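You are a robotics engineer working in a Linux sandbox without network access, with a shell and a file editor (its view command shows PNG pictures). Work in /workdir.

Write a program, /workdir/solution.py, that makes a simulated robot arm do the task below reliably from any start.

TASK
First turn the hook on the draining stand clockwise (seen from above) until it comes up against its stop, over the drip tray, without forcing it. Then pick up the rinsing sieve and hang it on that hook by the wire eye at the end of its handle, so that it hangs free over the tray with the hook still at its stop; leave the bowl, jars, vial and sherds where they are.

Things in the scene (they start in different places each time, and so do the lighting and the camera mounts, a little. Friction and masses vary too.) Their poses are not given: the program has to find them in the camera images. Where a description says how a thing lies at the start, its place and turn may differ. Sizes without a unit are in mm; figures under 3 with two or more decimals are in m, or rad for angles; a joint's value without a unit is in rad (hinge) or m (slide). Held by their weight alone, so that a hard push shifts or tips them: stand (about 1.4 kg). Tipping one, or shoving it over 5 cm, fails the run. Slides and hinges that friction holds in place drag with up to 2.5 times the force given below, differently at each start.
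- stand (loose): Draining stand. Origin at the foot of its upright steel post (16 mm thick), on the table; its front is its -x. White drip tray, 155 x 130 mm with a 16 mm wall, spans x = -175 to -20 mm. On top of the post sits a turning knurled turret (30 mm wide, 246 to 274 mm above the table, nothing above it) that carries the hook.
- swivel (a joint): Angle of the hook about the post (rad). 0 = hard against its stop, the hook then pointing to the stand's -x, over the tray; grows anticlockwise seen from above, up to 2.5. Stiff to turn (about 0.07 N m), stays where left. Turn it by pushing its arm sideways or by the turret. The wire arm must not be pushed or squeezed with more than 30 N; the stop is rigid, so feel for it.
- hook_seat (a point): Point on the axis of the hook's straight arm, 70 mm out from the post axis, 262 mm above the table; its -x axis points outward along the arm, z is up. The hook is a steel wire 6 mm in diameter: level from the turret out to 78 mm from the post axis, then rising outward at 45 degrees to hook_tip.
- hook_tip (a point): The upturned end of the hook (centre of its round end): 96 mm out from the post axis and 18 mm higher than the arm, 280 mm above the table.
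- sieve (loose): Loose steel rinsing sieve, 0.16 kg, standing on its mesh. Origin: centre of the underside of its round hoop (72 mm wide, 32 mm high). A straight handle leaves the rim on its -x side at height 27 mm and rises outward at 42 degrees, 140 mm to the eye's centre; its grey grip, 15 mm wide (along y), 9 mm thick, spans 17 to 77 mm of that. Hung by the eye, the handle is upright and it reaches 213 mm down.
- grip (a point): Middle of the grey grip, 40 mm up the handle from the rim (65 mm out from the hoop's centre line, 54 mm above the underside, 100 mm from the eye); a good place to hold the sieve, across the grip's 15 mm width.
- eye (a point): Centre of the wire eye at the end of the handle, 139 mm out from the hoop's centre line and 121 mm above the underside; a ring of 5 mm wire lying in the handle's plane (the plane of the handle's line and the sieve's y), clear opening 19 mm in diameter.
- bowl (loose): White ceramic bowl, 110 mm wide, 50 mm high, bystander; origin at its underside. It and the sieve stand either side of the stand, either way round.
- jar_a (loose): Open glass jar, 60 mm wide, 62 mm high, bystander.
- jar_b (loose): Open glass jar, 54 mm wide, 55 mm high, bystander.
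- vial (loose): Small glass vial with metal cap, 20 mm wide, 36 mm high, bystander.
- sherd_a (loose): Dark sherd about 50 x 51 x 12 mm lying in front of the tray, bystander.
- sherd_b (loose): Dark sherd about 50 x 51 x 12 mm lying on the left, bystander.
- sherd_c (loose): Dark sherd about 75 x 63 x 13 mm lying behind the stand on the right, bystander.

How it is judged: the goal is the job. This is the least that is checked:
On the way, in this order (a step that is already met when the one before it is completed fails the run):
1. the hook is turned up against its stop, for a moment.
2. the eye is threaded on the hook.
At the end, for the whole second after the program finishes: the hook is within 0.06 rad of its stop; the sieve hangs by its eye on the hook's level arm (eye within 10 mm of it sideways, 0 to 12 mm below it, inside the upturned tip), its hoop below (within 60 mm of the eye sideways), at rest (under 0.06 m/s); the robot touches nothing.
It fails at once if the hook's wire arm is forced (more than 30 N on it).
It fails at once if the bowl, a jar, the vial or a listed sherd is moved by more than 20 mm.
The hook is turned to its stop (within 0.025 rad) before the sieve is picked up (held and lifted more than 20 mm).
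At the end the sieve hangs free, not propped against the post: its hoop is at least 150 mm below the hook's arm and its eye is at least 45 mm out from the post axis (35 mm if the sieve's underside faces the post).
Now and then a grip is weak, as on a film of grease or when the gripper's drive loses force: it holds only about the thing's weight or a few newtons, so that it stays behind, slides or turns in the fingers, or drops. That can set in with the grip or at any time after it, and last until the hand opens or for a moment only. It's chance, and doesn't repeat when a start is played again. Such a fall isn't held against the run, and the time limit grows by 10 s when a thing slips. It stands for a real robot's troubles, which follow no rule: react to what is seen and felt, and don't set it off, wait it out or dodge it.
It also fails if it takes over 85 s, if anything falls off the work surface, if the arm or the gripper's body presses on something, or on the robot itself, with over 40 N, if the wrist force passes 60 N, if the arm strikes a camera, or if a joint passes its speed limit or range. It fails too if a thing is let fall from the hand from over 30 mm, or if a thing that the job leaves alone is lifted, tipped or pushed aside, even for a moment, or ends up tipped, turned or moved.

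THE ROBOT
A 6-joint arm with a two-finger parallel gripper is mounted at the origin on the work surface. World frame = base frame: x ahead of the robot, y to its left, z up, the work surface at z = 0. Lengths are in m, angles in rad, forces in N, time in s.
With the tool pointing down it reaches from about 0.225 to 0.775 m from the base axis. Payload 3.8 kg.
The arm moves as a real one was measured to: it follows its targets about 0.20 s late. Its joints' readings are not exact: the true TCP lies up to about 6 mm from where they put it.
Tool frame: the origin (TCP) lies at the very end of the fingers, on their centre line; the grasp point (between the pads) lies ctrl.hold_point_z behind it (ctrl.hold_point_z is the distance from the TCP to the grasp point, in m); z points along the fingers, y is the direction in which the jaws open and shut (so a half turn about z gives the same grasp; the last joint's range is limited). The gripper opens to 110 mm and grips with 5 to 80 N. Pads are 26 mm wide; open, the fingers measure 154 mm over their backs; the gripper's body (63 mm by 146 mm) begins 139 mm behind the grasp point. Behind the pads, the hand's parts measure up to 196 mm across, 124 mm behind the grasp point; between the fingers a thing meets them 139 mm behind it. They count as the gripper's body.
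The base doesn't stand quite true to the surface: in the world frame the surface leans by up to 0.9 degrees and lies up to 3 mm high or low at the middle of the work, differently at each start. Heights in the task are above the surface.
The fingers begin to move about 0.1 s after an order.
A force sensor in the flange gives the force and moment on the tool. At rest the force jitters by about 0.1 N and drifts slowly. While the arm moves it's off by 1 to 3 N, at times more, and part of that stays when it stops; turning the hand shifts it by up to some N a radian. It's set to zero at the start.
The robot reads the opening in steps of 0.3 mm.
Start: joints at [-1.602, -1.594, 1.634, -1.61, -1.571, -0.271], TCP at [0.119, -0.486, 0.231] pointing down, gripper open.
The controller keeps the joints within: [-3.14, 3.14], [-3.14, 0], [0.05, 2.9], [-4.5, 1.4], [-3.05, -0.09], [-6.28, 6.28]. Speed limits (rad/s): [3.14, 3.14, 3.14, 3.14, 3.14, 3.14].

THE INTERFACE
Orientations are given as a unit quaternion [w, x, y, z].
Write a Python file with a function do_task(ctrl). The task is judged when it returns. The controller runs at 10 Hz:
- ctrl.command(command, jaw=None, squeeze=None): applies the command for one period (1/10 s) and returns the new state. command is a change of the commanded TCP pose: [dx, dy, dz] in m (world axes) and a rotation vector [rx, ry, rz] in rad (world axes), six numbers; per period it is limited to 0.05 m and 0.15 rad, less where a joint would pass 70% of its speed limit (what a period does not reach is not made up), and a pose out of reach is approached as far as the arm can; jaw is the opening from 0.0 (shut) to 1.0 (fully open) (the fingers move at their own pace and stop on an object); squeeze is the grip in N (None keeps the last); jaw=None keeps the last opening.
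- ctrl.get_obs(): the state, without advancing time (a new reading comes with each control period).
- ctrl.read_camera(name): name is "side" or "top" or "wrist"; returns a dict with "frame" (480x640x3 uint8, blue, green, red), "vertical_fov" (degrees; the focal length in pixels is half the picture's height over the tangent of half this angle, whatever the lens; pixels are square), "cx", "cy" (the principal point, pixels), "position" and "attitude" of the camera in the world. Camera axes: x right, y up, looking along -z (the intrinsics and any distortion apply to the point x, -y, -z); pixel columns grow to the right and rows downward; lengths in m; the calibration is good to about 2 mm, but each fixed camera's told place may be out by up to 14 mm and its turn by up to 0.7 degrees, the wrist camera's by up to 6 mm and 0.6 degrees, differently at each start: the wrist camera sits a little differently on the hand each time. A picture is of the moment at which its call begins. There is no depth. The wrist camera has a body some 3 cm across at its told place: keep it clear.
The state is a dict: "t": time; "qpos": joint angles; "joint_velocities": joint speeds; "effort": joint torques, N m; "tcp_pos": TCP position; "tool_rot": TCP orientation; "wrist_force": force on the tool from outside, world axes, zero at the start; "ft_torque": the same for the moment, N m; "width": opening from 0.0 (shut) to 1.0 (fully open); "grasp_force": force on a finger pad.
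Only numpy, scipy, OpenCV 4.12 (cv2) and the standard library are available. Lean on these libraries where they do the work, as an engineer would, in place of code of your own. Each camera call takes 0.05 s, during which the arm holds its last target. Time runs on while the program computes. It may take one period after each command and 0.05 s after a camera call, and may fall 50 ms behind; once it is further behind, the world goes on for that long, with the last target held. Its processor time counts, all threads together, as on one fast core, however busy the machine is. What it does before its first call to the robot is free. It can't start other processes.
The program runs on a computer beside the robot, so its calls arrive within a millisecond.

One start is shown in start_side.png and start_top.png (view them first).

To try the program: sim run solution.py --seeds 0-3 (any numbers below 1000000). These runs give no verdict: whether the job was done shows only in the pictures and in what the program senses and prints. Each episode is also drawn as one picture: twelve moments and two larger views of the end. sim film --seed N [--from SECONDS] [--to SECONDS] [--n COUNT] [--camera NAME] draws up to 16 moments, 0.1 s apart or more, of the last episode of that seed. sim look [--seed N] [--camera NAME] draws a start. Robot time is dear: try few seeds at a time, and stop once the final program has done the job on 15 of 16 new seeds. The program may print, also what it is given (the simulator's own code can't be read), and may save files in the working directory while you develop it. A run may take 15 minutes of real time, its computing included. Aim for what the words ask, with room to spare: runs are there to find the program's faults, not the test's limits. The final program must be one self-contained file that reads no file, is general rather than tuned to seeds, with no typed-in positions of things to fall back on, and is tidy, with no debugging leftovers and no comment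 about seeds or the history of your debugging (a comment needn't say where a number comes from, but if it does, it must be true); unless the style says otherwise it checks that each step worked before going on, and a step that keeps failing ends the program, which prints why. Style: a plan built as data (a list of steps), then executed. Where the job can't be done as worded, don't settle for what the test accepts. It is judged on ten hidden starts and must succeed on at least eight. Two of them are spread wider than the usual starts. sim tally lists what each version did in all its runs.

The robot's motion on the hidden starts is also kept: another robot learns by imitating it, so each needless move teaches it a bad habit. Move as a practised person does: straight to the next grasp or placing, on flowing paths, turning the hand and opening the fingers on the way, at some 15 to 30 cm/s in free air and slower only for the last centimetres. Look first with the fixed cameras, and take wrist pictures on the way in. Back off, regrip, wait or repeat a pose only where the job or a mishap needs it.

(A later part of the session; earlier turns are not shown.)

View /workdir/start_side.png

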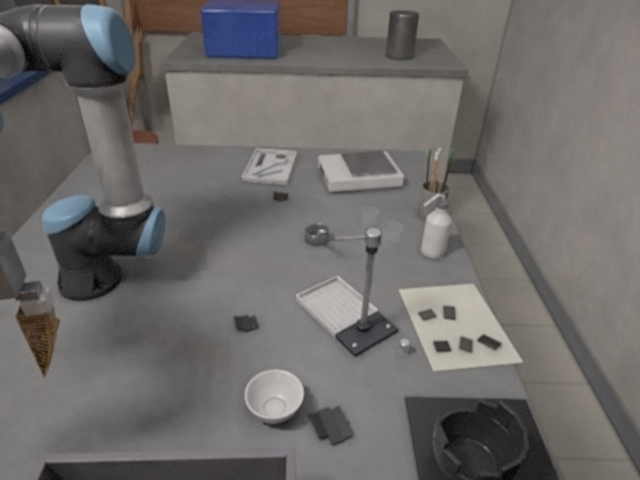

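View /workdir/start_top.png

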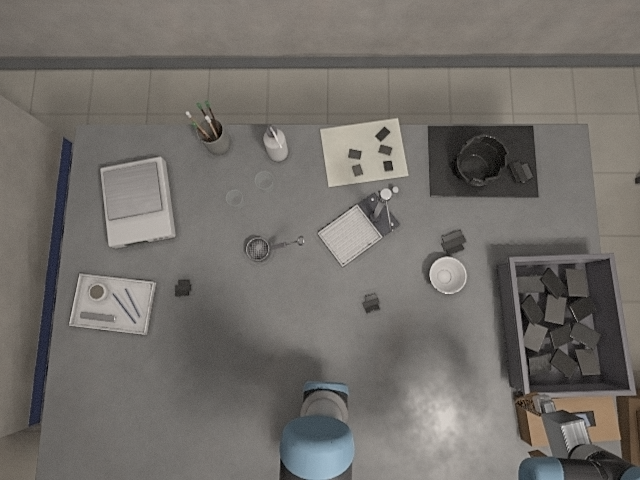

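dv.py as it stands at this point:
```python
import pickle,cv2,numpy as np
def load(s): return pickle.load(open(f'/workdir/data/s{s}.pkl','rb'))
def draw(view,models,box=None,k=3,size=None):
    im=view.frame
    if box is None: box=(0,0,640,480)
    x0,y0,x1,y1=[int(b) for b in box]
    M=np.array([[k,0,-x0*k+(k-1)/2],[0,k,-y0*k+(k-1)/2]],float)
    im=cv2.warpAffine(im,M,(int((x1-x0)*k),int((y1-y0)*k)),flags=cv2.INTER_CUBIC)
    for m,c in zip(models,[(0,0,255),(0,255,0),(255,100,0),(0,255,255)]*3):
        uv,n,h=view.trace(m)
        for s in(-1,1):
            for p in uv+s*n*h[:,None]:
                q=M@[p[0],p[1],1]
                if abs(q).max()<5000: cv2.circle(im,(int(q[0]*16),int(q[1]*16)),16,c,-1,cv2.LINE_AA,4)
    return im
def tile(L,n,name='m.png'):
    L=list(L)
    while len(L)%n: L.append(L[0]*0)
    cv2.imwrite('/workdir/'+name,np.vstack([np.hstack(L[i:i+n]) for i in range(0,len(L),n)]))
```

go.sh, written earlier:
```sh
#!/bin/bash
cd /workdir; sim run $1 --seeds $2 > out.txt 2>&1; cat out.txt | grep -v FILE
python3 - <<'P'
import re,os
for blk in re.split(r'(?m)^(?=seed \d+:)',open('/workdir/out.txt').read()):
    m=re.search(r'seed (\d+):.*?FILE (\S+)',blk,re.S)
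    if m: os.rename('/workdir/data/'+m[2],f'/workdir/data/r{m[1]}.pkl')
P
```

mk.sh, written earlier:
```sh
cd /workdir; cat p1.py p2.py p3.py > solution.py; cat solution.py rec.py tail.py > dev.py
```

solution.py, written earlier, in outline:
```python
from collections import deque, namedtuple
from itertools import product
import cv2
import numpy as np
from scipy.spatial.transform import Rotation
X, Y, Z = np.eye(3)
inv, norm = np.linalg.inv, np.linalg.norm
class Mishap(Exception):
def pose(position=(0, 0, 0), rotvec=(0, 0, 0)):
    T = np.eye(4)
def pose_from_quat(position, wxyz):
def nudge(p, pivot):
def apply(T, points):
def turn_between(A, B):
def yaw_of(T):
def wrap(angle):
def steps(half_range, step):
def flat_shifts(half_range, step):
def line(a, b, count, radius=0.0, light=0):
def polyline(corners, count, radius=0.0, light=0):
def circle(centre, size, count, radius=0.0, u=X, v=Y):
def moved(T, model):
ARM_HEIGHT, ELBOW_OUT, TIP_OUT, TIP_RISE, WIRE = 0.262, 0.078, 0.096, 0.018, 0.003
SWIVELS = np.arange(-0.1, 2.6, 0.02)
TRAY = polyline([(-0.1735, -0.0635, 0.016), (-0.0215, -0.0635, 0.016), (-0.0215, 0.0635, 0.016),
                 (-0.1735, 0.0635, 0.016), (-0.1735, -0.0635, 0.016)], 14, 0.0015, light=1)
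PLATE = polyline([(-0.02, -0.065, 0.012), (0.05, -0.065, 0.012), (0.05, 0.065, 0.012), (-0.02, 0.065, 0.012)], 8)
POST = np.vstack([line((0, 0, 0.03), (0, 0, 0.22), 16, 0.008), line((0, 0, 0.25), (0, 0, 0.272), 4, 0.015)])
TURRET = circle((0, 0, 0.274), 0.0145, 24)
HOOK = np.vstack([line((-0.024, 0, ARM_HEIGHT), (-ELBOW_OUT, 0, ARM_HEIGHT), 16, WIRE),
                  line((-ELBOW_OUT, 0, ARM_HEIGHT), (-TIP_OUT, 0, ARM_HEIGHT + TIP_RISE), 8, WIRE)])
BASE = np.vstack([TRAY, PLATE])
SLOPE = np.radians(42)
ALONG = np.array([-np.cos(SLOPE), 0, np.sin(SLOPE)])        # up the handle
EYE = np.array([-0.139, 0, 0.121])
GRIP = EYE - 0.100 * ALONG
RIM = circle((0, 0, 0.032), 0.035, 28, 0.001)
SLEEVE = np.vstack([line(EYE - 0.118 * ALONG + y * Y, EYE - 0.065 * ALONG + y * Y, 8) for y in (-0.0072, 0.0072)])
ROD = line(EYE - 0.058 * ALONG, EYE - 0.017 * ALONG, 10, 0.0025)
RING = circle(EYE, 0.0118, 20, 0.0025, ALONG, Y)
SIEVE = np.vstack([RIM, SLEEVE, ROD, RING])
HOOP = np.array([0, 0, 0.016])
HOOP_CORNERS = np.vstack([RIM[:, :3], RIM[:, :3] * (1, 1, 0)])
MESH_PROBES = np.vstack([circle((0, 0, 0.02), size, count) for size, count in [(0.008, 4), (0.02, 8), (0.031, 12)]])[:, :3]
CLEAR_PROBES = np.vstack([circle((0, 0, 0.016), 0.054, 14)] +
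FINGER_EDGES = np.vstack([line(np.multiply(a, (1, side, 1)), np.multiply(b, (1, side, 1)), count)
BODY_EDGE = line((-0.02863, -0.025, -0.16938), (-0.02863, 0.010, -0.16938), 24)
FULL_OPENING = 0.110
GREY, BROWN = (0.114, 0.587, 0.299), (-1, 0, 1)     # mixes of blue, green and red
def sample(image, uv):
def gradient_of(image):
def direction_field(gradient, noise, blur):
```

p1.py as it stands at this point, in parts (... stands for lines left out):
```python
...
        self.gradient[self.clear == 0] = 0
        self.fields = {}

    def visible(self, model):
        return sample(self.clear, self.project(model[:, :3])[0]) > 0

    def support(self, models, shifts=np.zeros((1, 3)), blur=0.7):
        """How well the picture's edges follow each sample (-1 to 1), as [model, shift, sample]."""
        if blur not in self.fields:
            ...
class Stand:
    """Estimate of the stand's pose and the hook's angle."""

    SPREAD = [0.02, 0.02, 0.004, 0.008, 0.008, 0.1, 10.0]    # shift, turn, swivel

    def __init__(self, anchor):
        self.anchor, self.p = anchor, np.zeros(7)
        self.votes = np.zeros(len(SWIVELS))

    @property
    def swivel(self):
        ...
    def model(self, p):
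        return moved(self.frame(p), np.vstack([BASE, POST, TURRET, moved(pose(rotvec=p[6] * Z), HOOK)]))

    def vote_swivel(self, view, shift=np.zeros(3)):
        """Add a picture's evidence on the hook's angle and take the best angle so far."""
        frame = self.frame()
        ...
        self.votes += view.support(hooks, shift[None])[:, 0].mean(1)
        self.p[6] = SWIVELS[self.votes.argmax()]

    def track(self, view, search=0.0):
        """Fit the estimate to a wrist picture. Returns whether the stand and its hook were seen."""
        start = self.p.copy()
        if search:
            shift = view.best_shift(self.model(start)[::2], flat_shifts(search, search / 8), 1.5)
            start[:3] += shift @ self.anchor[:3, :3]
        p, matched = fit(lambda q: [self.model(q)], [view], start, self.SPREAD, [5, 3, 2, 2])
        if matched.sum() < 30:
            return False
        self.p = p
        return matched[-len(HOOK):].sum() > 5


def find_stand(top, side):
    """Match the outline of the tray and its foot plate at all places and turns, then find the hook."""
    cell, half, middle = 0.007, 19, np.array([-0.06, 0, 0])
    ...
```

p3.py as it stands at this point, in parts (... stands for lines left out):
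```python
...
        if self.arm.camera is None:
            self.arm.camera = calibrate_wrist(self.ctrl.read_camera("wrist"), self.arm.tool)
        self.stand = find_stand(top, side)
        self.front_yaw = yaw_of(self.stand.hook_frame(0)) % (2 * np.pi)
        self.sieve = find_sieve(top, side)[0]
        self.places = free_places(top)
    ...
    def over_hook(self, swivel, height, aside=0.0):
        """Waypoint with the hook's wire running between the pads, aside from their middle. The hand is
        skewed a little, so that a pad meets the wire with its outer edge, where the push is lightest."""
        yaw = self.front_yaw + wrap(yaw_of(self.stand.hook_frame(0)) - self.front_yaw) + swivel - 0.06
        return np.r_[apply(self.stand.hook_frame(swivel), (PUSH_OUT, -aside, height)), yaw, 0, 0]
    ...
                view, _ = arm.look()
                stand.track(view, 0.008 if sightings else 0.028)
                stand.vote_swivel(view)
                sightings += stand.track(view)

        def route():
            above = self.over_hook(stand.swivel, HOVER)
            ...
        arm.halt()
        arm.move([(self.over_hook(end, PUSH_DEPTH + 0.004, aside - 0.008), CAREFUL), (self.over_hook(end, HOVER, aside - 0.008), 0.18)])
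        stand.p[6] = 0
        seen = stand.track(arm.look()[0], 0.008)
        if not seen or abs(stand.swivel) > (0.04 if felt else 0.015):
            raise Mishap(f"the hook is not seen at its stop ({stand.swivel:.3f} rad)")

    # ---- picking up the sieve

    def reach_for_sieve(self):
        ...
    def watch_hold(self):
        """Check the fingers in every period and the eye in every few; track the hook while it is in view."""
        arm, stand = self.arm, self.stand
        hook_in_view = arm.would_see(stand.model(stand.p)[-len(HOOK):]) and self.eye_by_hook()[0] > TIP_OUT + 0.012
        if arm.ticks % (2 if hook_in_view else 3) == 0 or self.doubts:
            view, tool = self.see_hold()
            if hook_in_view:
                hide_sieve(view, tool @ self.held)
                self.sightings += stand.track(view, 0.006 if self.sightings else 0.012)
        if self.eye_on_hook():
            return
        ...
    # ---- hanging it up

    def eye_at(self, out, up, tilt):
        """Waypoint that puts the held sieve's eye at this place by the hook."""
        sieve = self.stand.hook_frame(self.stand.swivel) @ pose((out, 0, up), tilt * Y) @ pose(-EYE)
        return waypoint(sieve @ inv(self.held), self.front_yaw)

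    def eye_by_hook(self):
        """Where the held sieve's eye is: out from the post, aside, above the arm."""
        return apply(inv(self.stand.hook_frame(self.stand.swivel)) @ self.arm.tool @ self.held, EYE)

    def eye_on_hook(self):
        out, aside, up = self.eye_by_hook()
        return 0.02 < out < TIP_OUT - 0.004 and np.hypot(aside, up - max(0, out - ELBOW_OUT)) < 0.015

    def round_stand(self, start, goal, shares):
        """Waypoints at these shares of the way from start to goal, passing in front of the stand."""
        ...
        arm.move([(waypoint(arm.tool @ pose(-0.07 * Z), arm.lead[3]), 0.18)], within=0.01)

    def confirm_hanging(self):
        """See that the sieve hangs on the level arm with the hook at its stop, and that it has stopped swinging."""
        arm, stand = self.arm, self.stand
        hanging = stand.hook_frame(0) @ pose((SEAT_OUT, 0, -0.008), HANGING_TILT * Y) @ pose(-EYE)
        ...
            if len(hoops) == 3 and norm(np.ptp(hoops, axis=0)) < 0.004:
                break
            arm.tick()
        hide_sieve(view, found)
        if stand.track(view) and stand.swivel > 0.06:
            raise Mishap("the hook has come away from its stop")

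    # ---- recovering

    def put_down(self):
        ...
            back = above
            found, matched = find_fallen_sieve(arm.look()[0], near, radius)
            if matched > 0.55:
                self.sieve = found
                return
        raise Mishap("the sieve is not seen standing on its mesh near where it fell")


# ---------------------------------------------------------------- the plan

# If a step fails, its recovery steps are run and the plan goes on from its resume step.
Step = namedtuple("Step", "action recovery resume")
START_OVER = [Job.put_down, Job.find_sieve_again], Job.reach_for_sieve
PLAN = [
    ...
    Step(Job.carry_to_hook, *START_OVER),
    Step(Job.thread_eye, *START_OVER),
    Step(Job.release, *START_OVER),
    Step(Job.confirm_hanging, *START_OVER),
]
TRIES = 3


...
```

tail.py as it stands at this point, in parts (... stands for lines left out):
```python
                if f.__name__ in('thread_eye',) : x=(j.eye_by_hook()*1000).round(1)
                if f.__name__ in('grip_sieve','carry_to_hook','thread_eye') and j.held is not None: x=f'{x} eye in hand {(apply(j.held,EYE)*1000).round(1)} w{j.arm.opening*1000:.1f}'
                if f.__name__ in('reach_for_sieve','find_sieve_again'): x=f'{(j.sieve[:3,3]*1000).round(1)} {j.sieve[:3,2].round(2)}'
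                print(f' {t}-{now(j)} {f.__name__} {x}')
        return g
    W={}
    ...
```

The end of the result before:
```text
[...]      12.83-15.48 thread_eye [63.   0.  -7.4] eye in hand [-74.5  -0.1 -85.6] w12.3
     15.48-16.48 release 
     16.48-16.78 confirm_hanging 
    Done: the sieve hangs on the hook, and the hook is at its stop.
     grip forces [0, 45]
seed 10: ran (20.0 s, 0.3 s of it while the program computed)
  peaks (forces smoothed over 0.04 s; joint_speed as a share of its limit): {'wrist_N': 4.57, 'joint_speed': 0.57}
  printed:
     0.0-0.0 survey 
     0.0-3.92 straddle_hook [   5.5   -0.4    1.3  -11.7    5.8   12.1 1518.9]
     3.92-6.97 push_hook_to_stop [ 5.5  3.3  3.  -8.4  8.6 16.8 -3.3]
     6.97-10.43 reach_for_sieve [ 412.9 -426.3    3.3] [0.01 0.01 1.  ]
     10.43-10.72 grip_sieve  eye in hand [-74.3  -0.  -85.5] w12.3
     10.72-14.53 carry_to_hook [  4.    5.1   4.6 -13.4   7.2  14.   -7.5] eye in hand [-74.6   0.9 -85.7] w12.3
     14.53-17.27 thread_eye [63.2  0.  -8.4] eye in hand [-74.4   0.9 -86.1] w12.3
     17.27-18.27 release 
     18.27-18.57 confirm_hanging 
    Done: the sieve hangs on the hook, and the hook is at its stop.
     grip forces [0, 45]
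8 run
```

```bash
cd /workdir; cat > replay.py <<'E'
import solution as S
from solution import *
from dv import *
np.set_printoptions(precision=3,suppress=True,linewidth=190)
class End(Exception): pass
class Fake:
    hold_point_z=.0189
    def __init__(s,seed):
        s.r=pickle.load(open(f'data/r{seed}.pkl','rb')); s.i=0; s.k=0; s.o=s.r['shots'][0][2]
    def get_obs(s): return s.o
    def command(s,c,jaw=None,squeeze=None):
        if s.i>=len(s.r['log']): raise End
        s.o=s.r['log'][s.i][3]; s.i+=1; return s.o
    def read_camera(s,n):
        c=[x for x in s.r['shots'] if x[0]==n and x[1]==s.i]
        if not c: raise End(f'no shot at {s.i}')
        return c[0][3]
def tracks(seed):
    """all Stand.track calls of a run: (t, view, p before, p after, anchor, ok, search)"""
    f=Fake(seed); out=[]; orig=Stand.track
    def tr(self,view,search=0.0,*a,**k):
        b=self.p.copy(); ok=orig(self,view,search,*a,**k); out.append((f.o['t'],view,b,self.p.copy(),self.anchor,ok,search)); return ok
    Stand.track=tr
    try: do_task(f)
    except End as e: print('end',e)
    Stand.track=orig
    return out
if __name__=='__main__':
    L=[]
    for seed in (9,3):
        for t,v,b,p,A,ok,se in tracks(seed):
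            if t>11:
                st=Stand(A); st.p=p; print(seed,round(t,2),ok,p*1000,apply(st.hook_frame(st.swivel),(TIP_OUT,0,TIP_RISE))*1000)
                L.append(draw(v,[st.model(p)],(220,0,400,280),2.1))
    tile(L,5)
E
python3 replay.py
```

View /workdir/m.png

```text
Done: the sieve hangs on the hook, and the hook is at its stop.
9 12.58 True [ -2.73  -11.021   2.287 -12.482  -2.092  14.261 -25.569] [638.935 -44.575 282.063]
9 12.83 True [ -1.96  -11.669   2.614 -11.169   4.184  15.532 -42.714] [640.175 -44.746 282.977]
9 13.08 True [ -3.36  -10.809   2.044 -15.322  -1.339  13.333 -21.581] [638.522 -44.113 281.891]
9 16.78 True [ -5.006 -11.244   1.79   -8.921  -0.824  28.591 -27.66 ] [636.378 -43.739 281.699]
Done: the sieve hangs on the hook, and the hook is at its stop.
3 11.78 True [-8.659  2.778  1.182  8.407 -3.535  4.989  8.889] [578.091 -51.761 280.833]
3 12.03 True [-8.746  2.202  1.126  9.354 -5.163  3.314  5.707] [577.919 -51.727 280.623]
3 12.28 True [-7.628  2.314  1.03   7.112 -2.145  2.395 16.005] [577.928 -53.127 280.812]
3 12.53 True [-6.905  2.563  0.8    4.527 -0.72   1.713 23.864] [578.007 -53.983 280.72 ]
3 12.78 True [-7.159  1.474 -0.386  7.717 -3.053  1.662 11.782] [577.852 -53.705 279.311]
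3 13.03 True [-7.673  1.321  0.049  7.581 -4.421  1.388 11.23 ] [577.501 -53.289 279.615]
3 16.43 True [-13.865   0.456   2.977   2.645 -13.018  -3.102   2.252] [574.512 -47.665 281.726]
```

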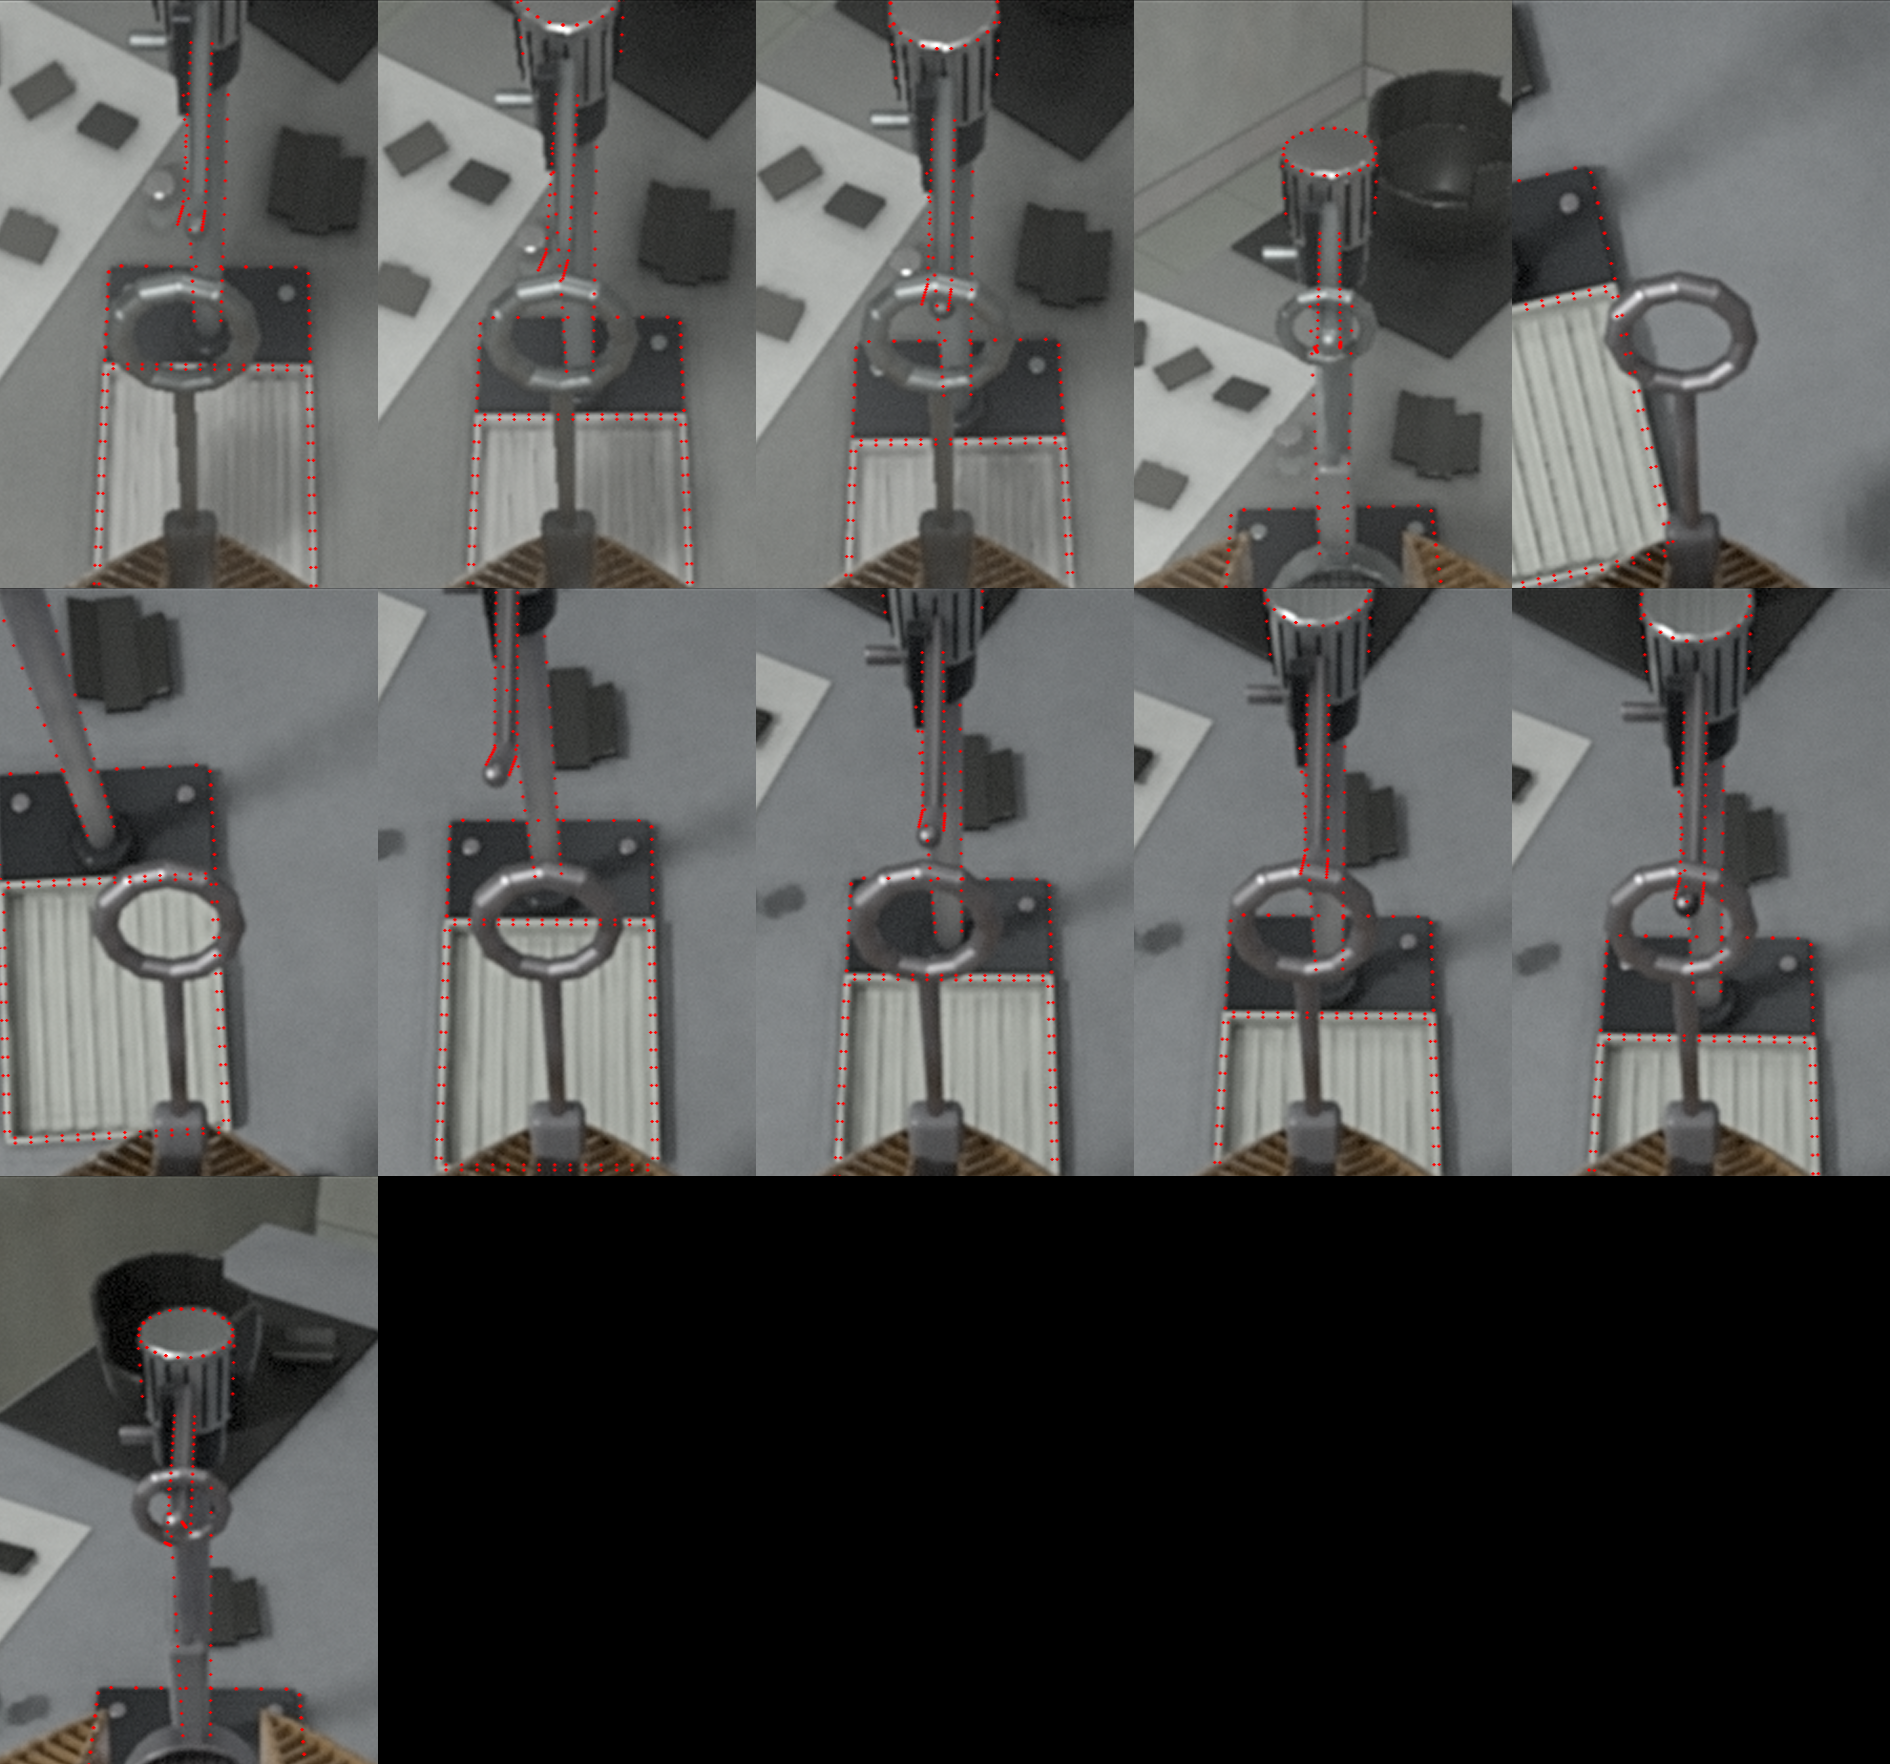

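```bash
cd /workdir; cat > ed.py <<'E'
class F:
    def __init__(s,n): s.n=n; s.s=open(n).read()
    def rep(s,a,b):
        assert a in s.s,a
        s.s=s.s.replace(a,b)
    def between(s,a,b,new):
        i=s.s.index(a); j=s.s.index(b,i); s.s=s.s[:i]+new+s.s[j:]
    def save(s): open(s.n,'w').write(s.s)
E
python3 - <<'E'
from ed import F
f=F('p1.py')
f.rep("""    SPREAD = [0.02, 0.02, 0.004, 0.008, 0.008, 0.1, 10.0]    # shift, turn, swivel

    def __init__(self, anchor):
        self.anchor, self.p = anchor, np.zeros(7)
""","""    def __init__(self, anchor):
        self.anchor, self.p = anchor, np.zeros(7)       # p: shift and turn from the anchor, then the swivel
        self.spread = [0.02, 0.02, 0.004, 0.008, 0.008, 0.1, 10.0]
""")
f.rep("""    def vote_swivel(""",'''    def fix_at_stop(self):
        """From now on only allow for the arm's own errors: seen from the front, the hook is faint against the post."""
        self.anchor, self.p = self.frame(), np.zeros(7)
        self.spread = [0.004, 0.004, 0.002, 0.006, 0.006, 0.02, 0.0002]

    def vote_swivel(''')
f.between("    def track(","def find_stand",'''    def track(self, view, search=0.0):
        """Fit the estimate to a wrist picture. Returns whether the stand was seen, and whether its hook was."""
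        start = self.p.copy()
        if search:
            shift = view.best_shift(self.model(start)[::2], flat_shifts(search, search / 8), 1.5)
            start[:3] += shift @ self.anchor[:3, :3]
        p, matched = fit(lambda q: [self.model(q)], [view], start, self.spread, [5, 3, 2, 2])
        if matched.sum() < 30:
            return False, False
        self.p = p
        return True, matched[-len(HOOK):].sum() > 5


''')
f.between("    def visible(","    def support(","")
f.save()
f=F('p3.py')
f.rep("sightings += stand.track(view)\n","sightings += all(stand.track(view))\n")
f.rep("seen = stand.track(arm.look()[0], 0.008)","seen = all(stand.track(arm.look()[0], 0.008))")
f.rep("""({stand.swivel:.3f} rad)")
""","""({stand.swivel:.3f} rad)")
        stand.fix_at_stop()
""")
f.rep("stand.track(view, 0.006 if self.sightings else 0.012)","stand.track(view, 0.004 if self.sightings else 0.012)[0]")
f.rep("""        hook_in_view = arm.would_see(stand.model(stand.p)[-len(HOOK):]) and self.eye_by_hook()[0] > TIP_OUT + 0.012
""","""        out, aside, up = self.eye_by_hook()
        hook_in_view = TIP_OUT + 0.010 < out and norm([out - TIP_OUT, aside, up]) < 0.11 and arm.would_see(stand.model(stand.p))
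""")
f.rep("self.stand.hook_frame(self.stand.swivel)","self.stand.hook_frame(0)")
f.rep('''by the hook."""
        sieve = self.stand.hook_frame(0) @ pose((out, 0, up)''','''by the hook. It keeps a hair to the
        side of the stop, so that any rubbing presses the hook against it."""
        sieve = self.stand.hook_frame(0) @ pose((out, -0.0007, up)''')
f.between("        hide_sieve(view, found)","    # ---- recovering",'''        self.sieve = found

    def confirm_hook_at_stop(self):
        """The eye rides on the arm, so its bearing from the post is the hook's angle."""
        out, aside, _ = apply(inv(self.stand.hook_frame(0)) @ self.sieve, EYE)
        if aside / out > 0.06:
            raise Mishap("the hook has come away from its stop")

''')
f.rep("See that the sieve hangs on the level arm with the hook at its stop, and","See that the sieve hangs on the level arm, and")
f.rep("""    Step(Job.confirm_hanging, *START_OVER),
""","""    Step(Job.confirm_hanging, *START_OVER),
    Step(Job.confirm_hook_at_stop, [], Job.confirm_hanging),
""")
f.save()
f=F('tail.py')
f.rep("""                print(f' {t}""","""                if f.__name__=='confirm_hanging': x=(apply(inv(j.stand.hook_frame(0))@j.sieve,[EYE,HOOP])*1000).round(1).ravel()
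                if f.__name__ not in('survey','release','confirm_hook_at_stop'): print(f' {t}""")
f.rep("c=Rec(c);","c=Rec(FAULT(c) if 'FAULT' in globals() else c);")
f.save()
E
cat > mkfault.py <<'E'
import sys,pickle
from dv import load
spec=eval(sys.argv[1])
table=[(list(map(float,load(s)['top']['position'])),v) for s,v in spec.items()]
open('devf.py','w').write(open('dev.py').read()+f'''
class FAULT:
    def __init__(s,c): s.c=c; s.hold_point_z=c.hold_point_z; s.t0=None; s.done=False; s.f=None
    def get_obs(s): return s.c.get_obs()
    def read_camera(s,n):
        d=s.c.read_camera(n)
        if n=='top' and s.f is None: s.f=min({table},key=lambda e:norm(d['position']-e[0]))[1]; print('FAULT',s.f)
        return d
    def command(s,command,jaw=None,squeeze=None):
        t=s.c.get_obs()['t']; kind,delay,dur=s.f
        if jaw==0 and s.t0 is None: s.t0=t
        if s.t0 is not None and jaw!=0: s.done=True
        if s.t0 is not None and not s.done and delay<=t-s.t0<delay+dur:
            if kind=='weak': squeeze=5
            else: jaw=0.33
        return s.c.command(command,jaw=jaw,squeeze=squeeze)
''')
E
sh mk.sh; python3 mkfault.py "{11:('weak',0,99),12:('weak',1.5,0.4),13:('drop',2.0,0.4),14:('weak',3.0,99),15:('drop',3.6,0.4),16:('weak',4.3,99)}"; ./go.sh devf.py 11-16
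```

```text
seed 11: ran (19.6 s, 0.3 s of it while the program computed)
  peaks (forces smoothed over 0.04 s; joint_speed as a share of its limit): {'wrist_N': 3.86, 'joint_speed': 0.43}
  printed:
    FAULT ('weak', 0, 99)
     0.0-4.05 straddle_hook [   4.    13.1    0.1    3.1  -14.5    4.4 1070.5]
     4.05-6.55 push_hook_to_stop [0. 0. 0. 0. 0. 0. 0.]
     6.55-10.0 reach_for_sieve [ 535.6 -447.2    1.3] [-0.01  0.01  1.  ]
     10.0-10.3 grip_sieve  eye in hand [-74.3  -0.  -85.4] w14.1
     10.3-14.15 carry_to_hook [-0.7  2.7 -1.2 -7.3 -0.  -3.4 -0. ] eye in hand [-68.9   0.5 -93.2] w14.1
     14.15-16.75 thread_eye [63.2 -0.7 -6.4] eye in hand [-69.5   0.6 -92.5] w14.1
     17.75-18.2 confirm_hanging [  61.5   -0.5   -8.1   66.4    1.7 -182.2]
    Done: the sieve hangs on the hook, and the hook is at its stop.
     grip forces [0, 5]
seed 12: ran (27.97 s, 1.02 s of it while the program computed)
  peaks (forces smoothed over 0.04 s; joint_speed as a share of its limit): {'wrist_N': 11.08, 'joint_speed': 0.51}
  printed:
    FAULT ('weak', 1.5, 0.4)
     0.0-4.13 straddle_hook [   8.5   -5.3    3.     6.3  -14.3   32.1 1304.2]
     4.13-6.93 push_hook_to_stop [0. 0. 0. 0. 0. 0. 0.]
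     6.93-10.43 reach_for_sieve [578.9 353.5   2. ] [-0.01  0.    1.  ]
     10.43-10.73 grip_sieve  eye in hand [-74.3   0.  -85.4] w12.3
     10.73-12.63 carry_to_hook [0. 0. 0. 0. 0. 0. 0.] eye in hand [-74.1   0.3 -85.5] w12.6
    carry_to_hook failed: the eye is no longer seen in the hand
     12.63-14.28 put_down 
     14.28-17.21 find_sieve_again [572.1 349.3  -2. ] [ 0.   -0.01  1.  ]
     17.21-19.73 reach_for_sieve [574.7 349.4  -0.3] [-0.   -0.02  1.  ]
     19.73-20.03 grip_sieve  eye in hand [-74.3  -0.1 -85.4] w12.3
     20.03-22.28 carry_to_hook [ -0.3   2.    1.3  -8.8   2.2 -10.7  -0. ] eye in hand [-74.6   0.3 -85.4] w12.3
     22.28-25.23 thread_eye [ 63.   -0.7 -10.1] eye in hand [-74.4   0.4 -86.1] w12.3
     26.23-26.53 confirm_hanging [  65.9   -0.4   -7.2   72.5    1.3 -181.3]
    Done: the sieve hangs on the hook, and the hook is at its stop.
     grip forces [0, 5, 45]
seed 13: ran (32.32 s, 1.62 s of it while the program computed)
  peaks (forces smoothed over 0.04 s; joint_speed as a share of its limit): {'wrist_N': 5.27, 'joint_speed': 0.56}
  printed:
    FAULT ('drop', 2.0, 0.4)
     0.0-4.17 straddle_hook [  6.9 -16.8   1.7  -4.    4.3  20.8 990.9]
     4.17-6.72 push_hook_to_stop [0. 0. 0. 0. 0. 0. 0.]
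     6.72-10.07 reach_for_sieve [ 499.4 -337.     2.1] [0.01 0.01 1.  ]
     10.07-10.37 grip_sieve  eye in hand [-74.3  -0.  -85.4] w12.3
     10.37-12.72 carry_to_hook [0. 0. 0. 0. 0. 0. 0.] eye in hand [-74.6  -0.2 -85.2] w36.4
    carry_to_hook failed: the eye is no longer seen in the hand
     12.72-13.07 put_down 
     13.07-15.24 find_sieve_again [473.9  17.8   0.8] [0.16 0.02 0.99]
     15.24-17.89 reach_for_sieve [471.6  18.7   3.4] [0.16 0.02 0.99]
     17.89-18.19 grip_sieve  eye in hand [-84.8  -0.  -71.6] w12.3
     18.19-18.84 carry_to_hook [0. 0. 0. 0. 0. 0. 0.] eye in hand [-93.8   0.7 -60.6] w1.2
    carry_to_hook failed: the sieve's grip has slid out of the fingers
     18.84-18.84 put_down 
     18.84-21.47 find_sieve_again [472.4  15.4  -0.8] [0.15 0.04 0.99]
     21.47-24.09 reach_for_sieve [473.1  17.5   4.3] [0.15 0.03 0.99]
     24.09-24.39 grip_sieve  eye in hand [-84.8  -0.  -71.6] w10.2
     24.39-26.79 carry_to_hook [-2.1  1.4  0.2 -6.4 -0.3 -3.4  0. ] eye in hand [-85.4   0.  -71. ] w10.2
     26.79-29.59 thread_eye [63.  -0.7 -8.2] eye in hand [-85.   -0.8 -77.6] w10.2
     30.59-30.89 confirm_hanging [  63.9   -0.7   -7.6   70.4    1.2 -181.7]
    Done: the sieve hangs on the hook, and the hook is at its stop.
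     grip forces [0, 3, 4, 45]
seed 14: ran (17.48 s, 0.28 s of it while the program computed)
  peaks (forces smoothed over 0.04 s; joint_speed as a share of its limit): {'wrist_N': 3.27, 'joint_speed': 0.46}
  printed:
    FAULT ('weak', 3.0, 99)
     0.0-3.98 straddle_hook [  11.7  -13.2    4.1   -0.7  -18.    -2.5 1670.2]
     3.98-7.03 push_hook_to_stop [0. 0. 0. 0. 0. 0. 0.]
     7.03-9.62 reach_for_sieve [540.4 241.8   0.5] [-0. -0.  1.]
     9.62-9.93 grip_sieve  eye in hand [-74.3  -0.  -85.5] w12.3
     9.93-11.93 carry_to_hook [-0.8  1.4  0.6 -6.4  1.4 -4.1 -0. ] eye in hand [-74.2   0.1 -86. ] w12.3
     11.93-14.78 thread_eye [63.  -0.7 -9.1] eye in hand [-74.    0.2 -86.5] w14.1
     15.78-16.07 confirm_hanging [  62.6   -0.6   -8.9   70.4    1.  -182.9]
    Done: the sieve hangs on the hook, and the hook is at its stop.
     grip forces [0, 5, 45]
seed 15: stopped at 44.53 s: the program stopped with an error, or used up its computing time (44.53 s, 1.93 s of it while the program computed)
  peaks (forces smoothed over 0.04 s; joint_speed as a share of its limit): {'wrist_N': 4.08, 'joint_speed': 0.47}
  printed:
    Traceback (most recent call last):
      File "/workdir/devf.py", line 1039, in do_task
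        c.save()
        ~~~~~~^^
      File "/workdir/devf.py", line 1008, in save
    OSError: [Errno 27] File too large
    FAULT ('drop', 3.6, 0.4)
     0.0-3.92 straddle_hook [   9.3   -5.6    0.2    0.     0.3   13.  1574.7]
     3.92-6.87 push_hook_to_stop [0. 0. 0. 0. 0. 0. 0.]
     6.87-10.07 reach_for_sieve [ 445.2 -271.4   -2.7] [-0.01 -0.    1.  ]
     10.07-10.37 grip_sieve  eye in hand [-74.2  -0.  -85.4] w12.3
     10.37-13.72 carry_to_hook [-1.1  1.2 -1.1 -4.8 -2.5 -7.2  0. ] eye in hand [-74.3   0.4 -85.2] w12.3
     13.72-14.37 thread_eye [103.3  -0.7  25.2] eye in hand [-74.4   0.4 -85.1] w3.9
    thread_eye failed: the sieve's grip has slid out of the fingers
     14.37-14.62 put_down 
     14.62-16.91 find_sieve_again [690.1 -79.3   3.1] [-0.39  0.2   0.9 ]
     16.91-22.11 reach_for_sieve [688.  -79.6  -0.3] [-0.39  0.19  0.9 ]
     22.11-22.41 grip_sieve 
    grip_sieve failed: the fingers closed to 3 mm, not on the sieve's grip
     22.41-22.41 put_down 
     22.41-24.41 find_sieve_again [582.1 102.6  -3.1] [-0.12  0.23  0.97]
     24.41-29.12 reach_for_sieve [591.8 112.9   0.7] [-0.12  0.23  0.97]
     29.12-29.43 grip_sieve  eye in hand [-74.3   0.  -85.6] w12.3
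     29.43-30.02 carry_to_hook [-1.5  1.4 -1.3 -8.5 -0.9 -7.8  0. ] eye in hand [-72.8  -0.4 -62.6] w12.3
    carry_to_hook failed: the sieve has slipped too far in the fingers
     30.02-32.58 put_down 
     32.58-35.27 find_sieve_again [495.5 155.2  -0.7] [ 0.03 -0.01  1.  ]
     35.27-37.88 reach_for_sieve [496.5 155.8  -1.9] [ 0.03 -0.02  1.  ]
     37.88-38.18 grip_sieve  eye in hand [-74.3  -0.1 -85.6] w12.3
     38.18-40.13 carry_to_hook [ -1.3   1.3  -0.9  -6.8  -2.9 -10.5  -0. ] eye in hand [-74.6   0.9 -85.5] w12.3
     40.13-43.18 thread_eye [ 63.   -0.7 -10.9] eye in hand [-74.6   1.1 -85.9] w12.3
     44.18-44.48 confirm_hanging [  66.1    0.2   -7.9   73.2    0.  -182. ]
    Done: the sieve hangs on the hook, and the hook is at its stop.
     grip forces [0, 45]
seed 16: ran (19.37 s, 0.27 s of it while the program computed)
  peaks (forces smoothed over 0.04 s; joint_speed as a share of its limit): {'wrist_N': 4.34, 'joint_speed': 0.47}
  printed:
    FAULT ('weak', 4.3, 99)
     0.0-3.66 straddle_hook [  -4.9    8.3    5.7   -3.8  -11.9    7.2 1642.9]
     3.66-6.81 push_hook_to_stop [0. 0. 0. 0. 0. 0. 0.]
     6.81-10.56 reach_for_sieve [583.5 215.9   3.7] [0. 0. 1.]
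     10.56-10.86 grip_sieve  eye in hand [-74.3   0.1 -85.4] w12.3
     10.86-14.26 carry_to_hook [-0.7  2.3  1.3 -8.6  1.6 -7.4 -0. ] eye in hand [-73.8   0.5 -86.2] w12.3
     14.26-16.66 thread_eye [64.2 -0.7 -5.9] eye in hand [-73.    0.2 -87.7] w14.1
     17.66-17.96 confirm_hanging [  62.7   -0.8   -6.8   68.6    1.2 -180.9]
    Done: the sieve hangs on the hook, and the hook is at its stop.
     grip forces [0, 5, 45]
seed 11 drawn, picture: /workdir/pics/film_45_11.png
seed 12 drawn, picture: /workdir/pics/film_45_12.png
seed 13 drawn, picture: /workdir/pics/film_45_13.png
seed 14 drawn, picture: /workdir/pics/film_45_14.png
seed 15 drawn, picture: /workdir/pics/film_45_15.png
seed 16 drawn, picture: /workdir/pics/film_45_16.png
6 run
```

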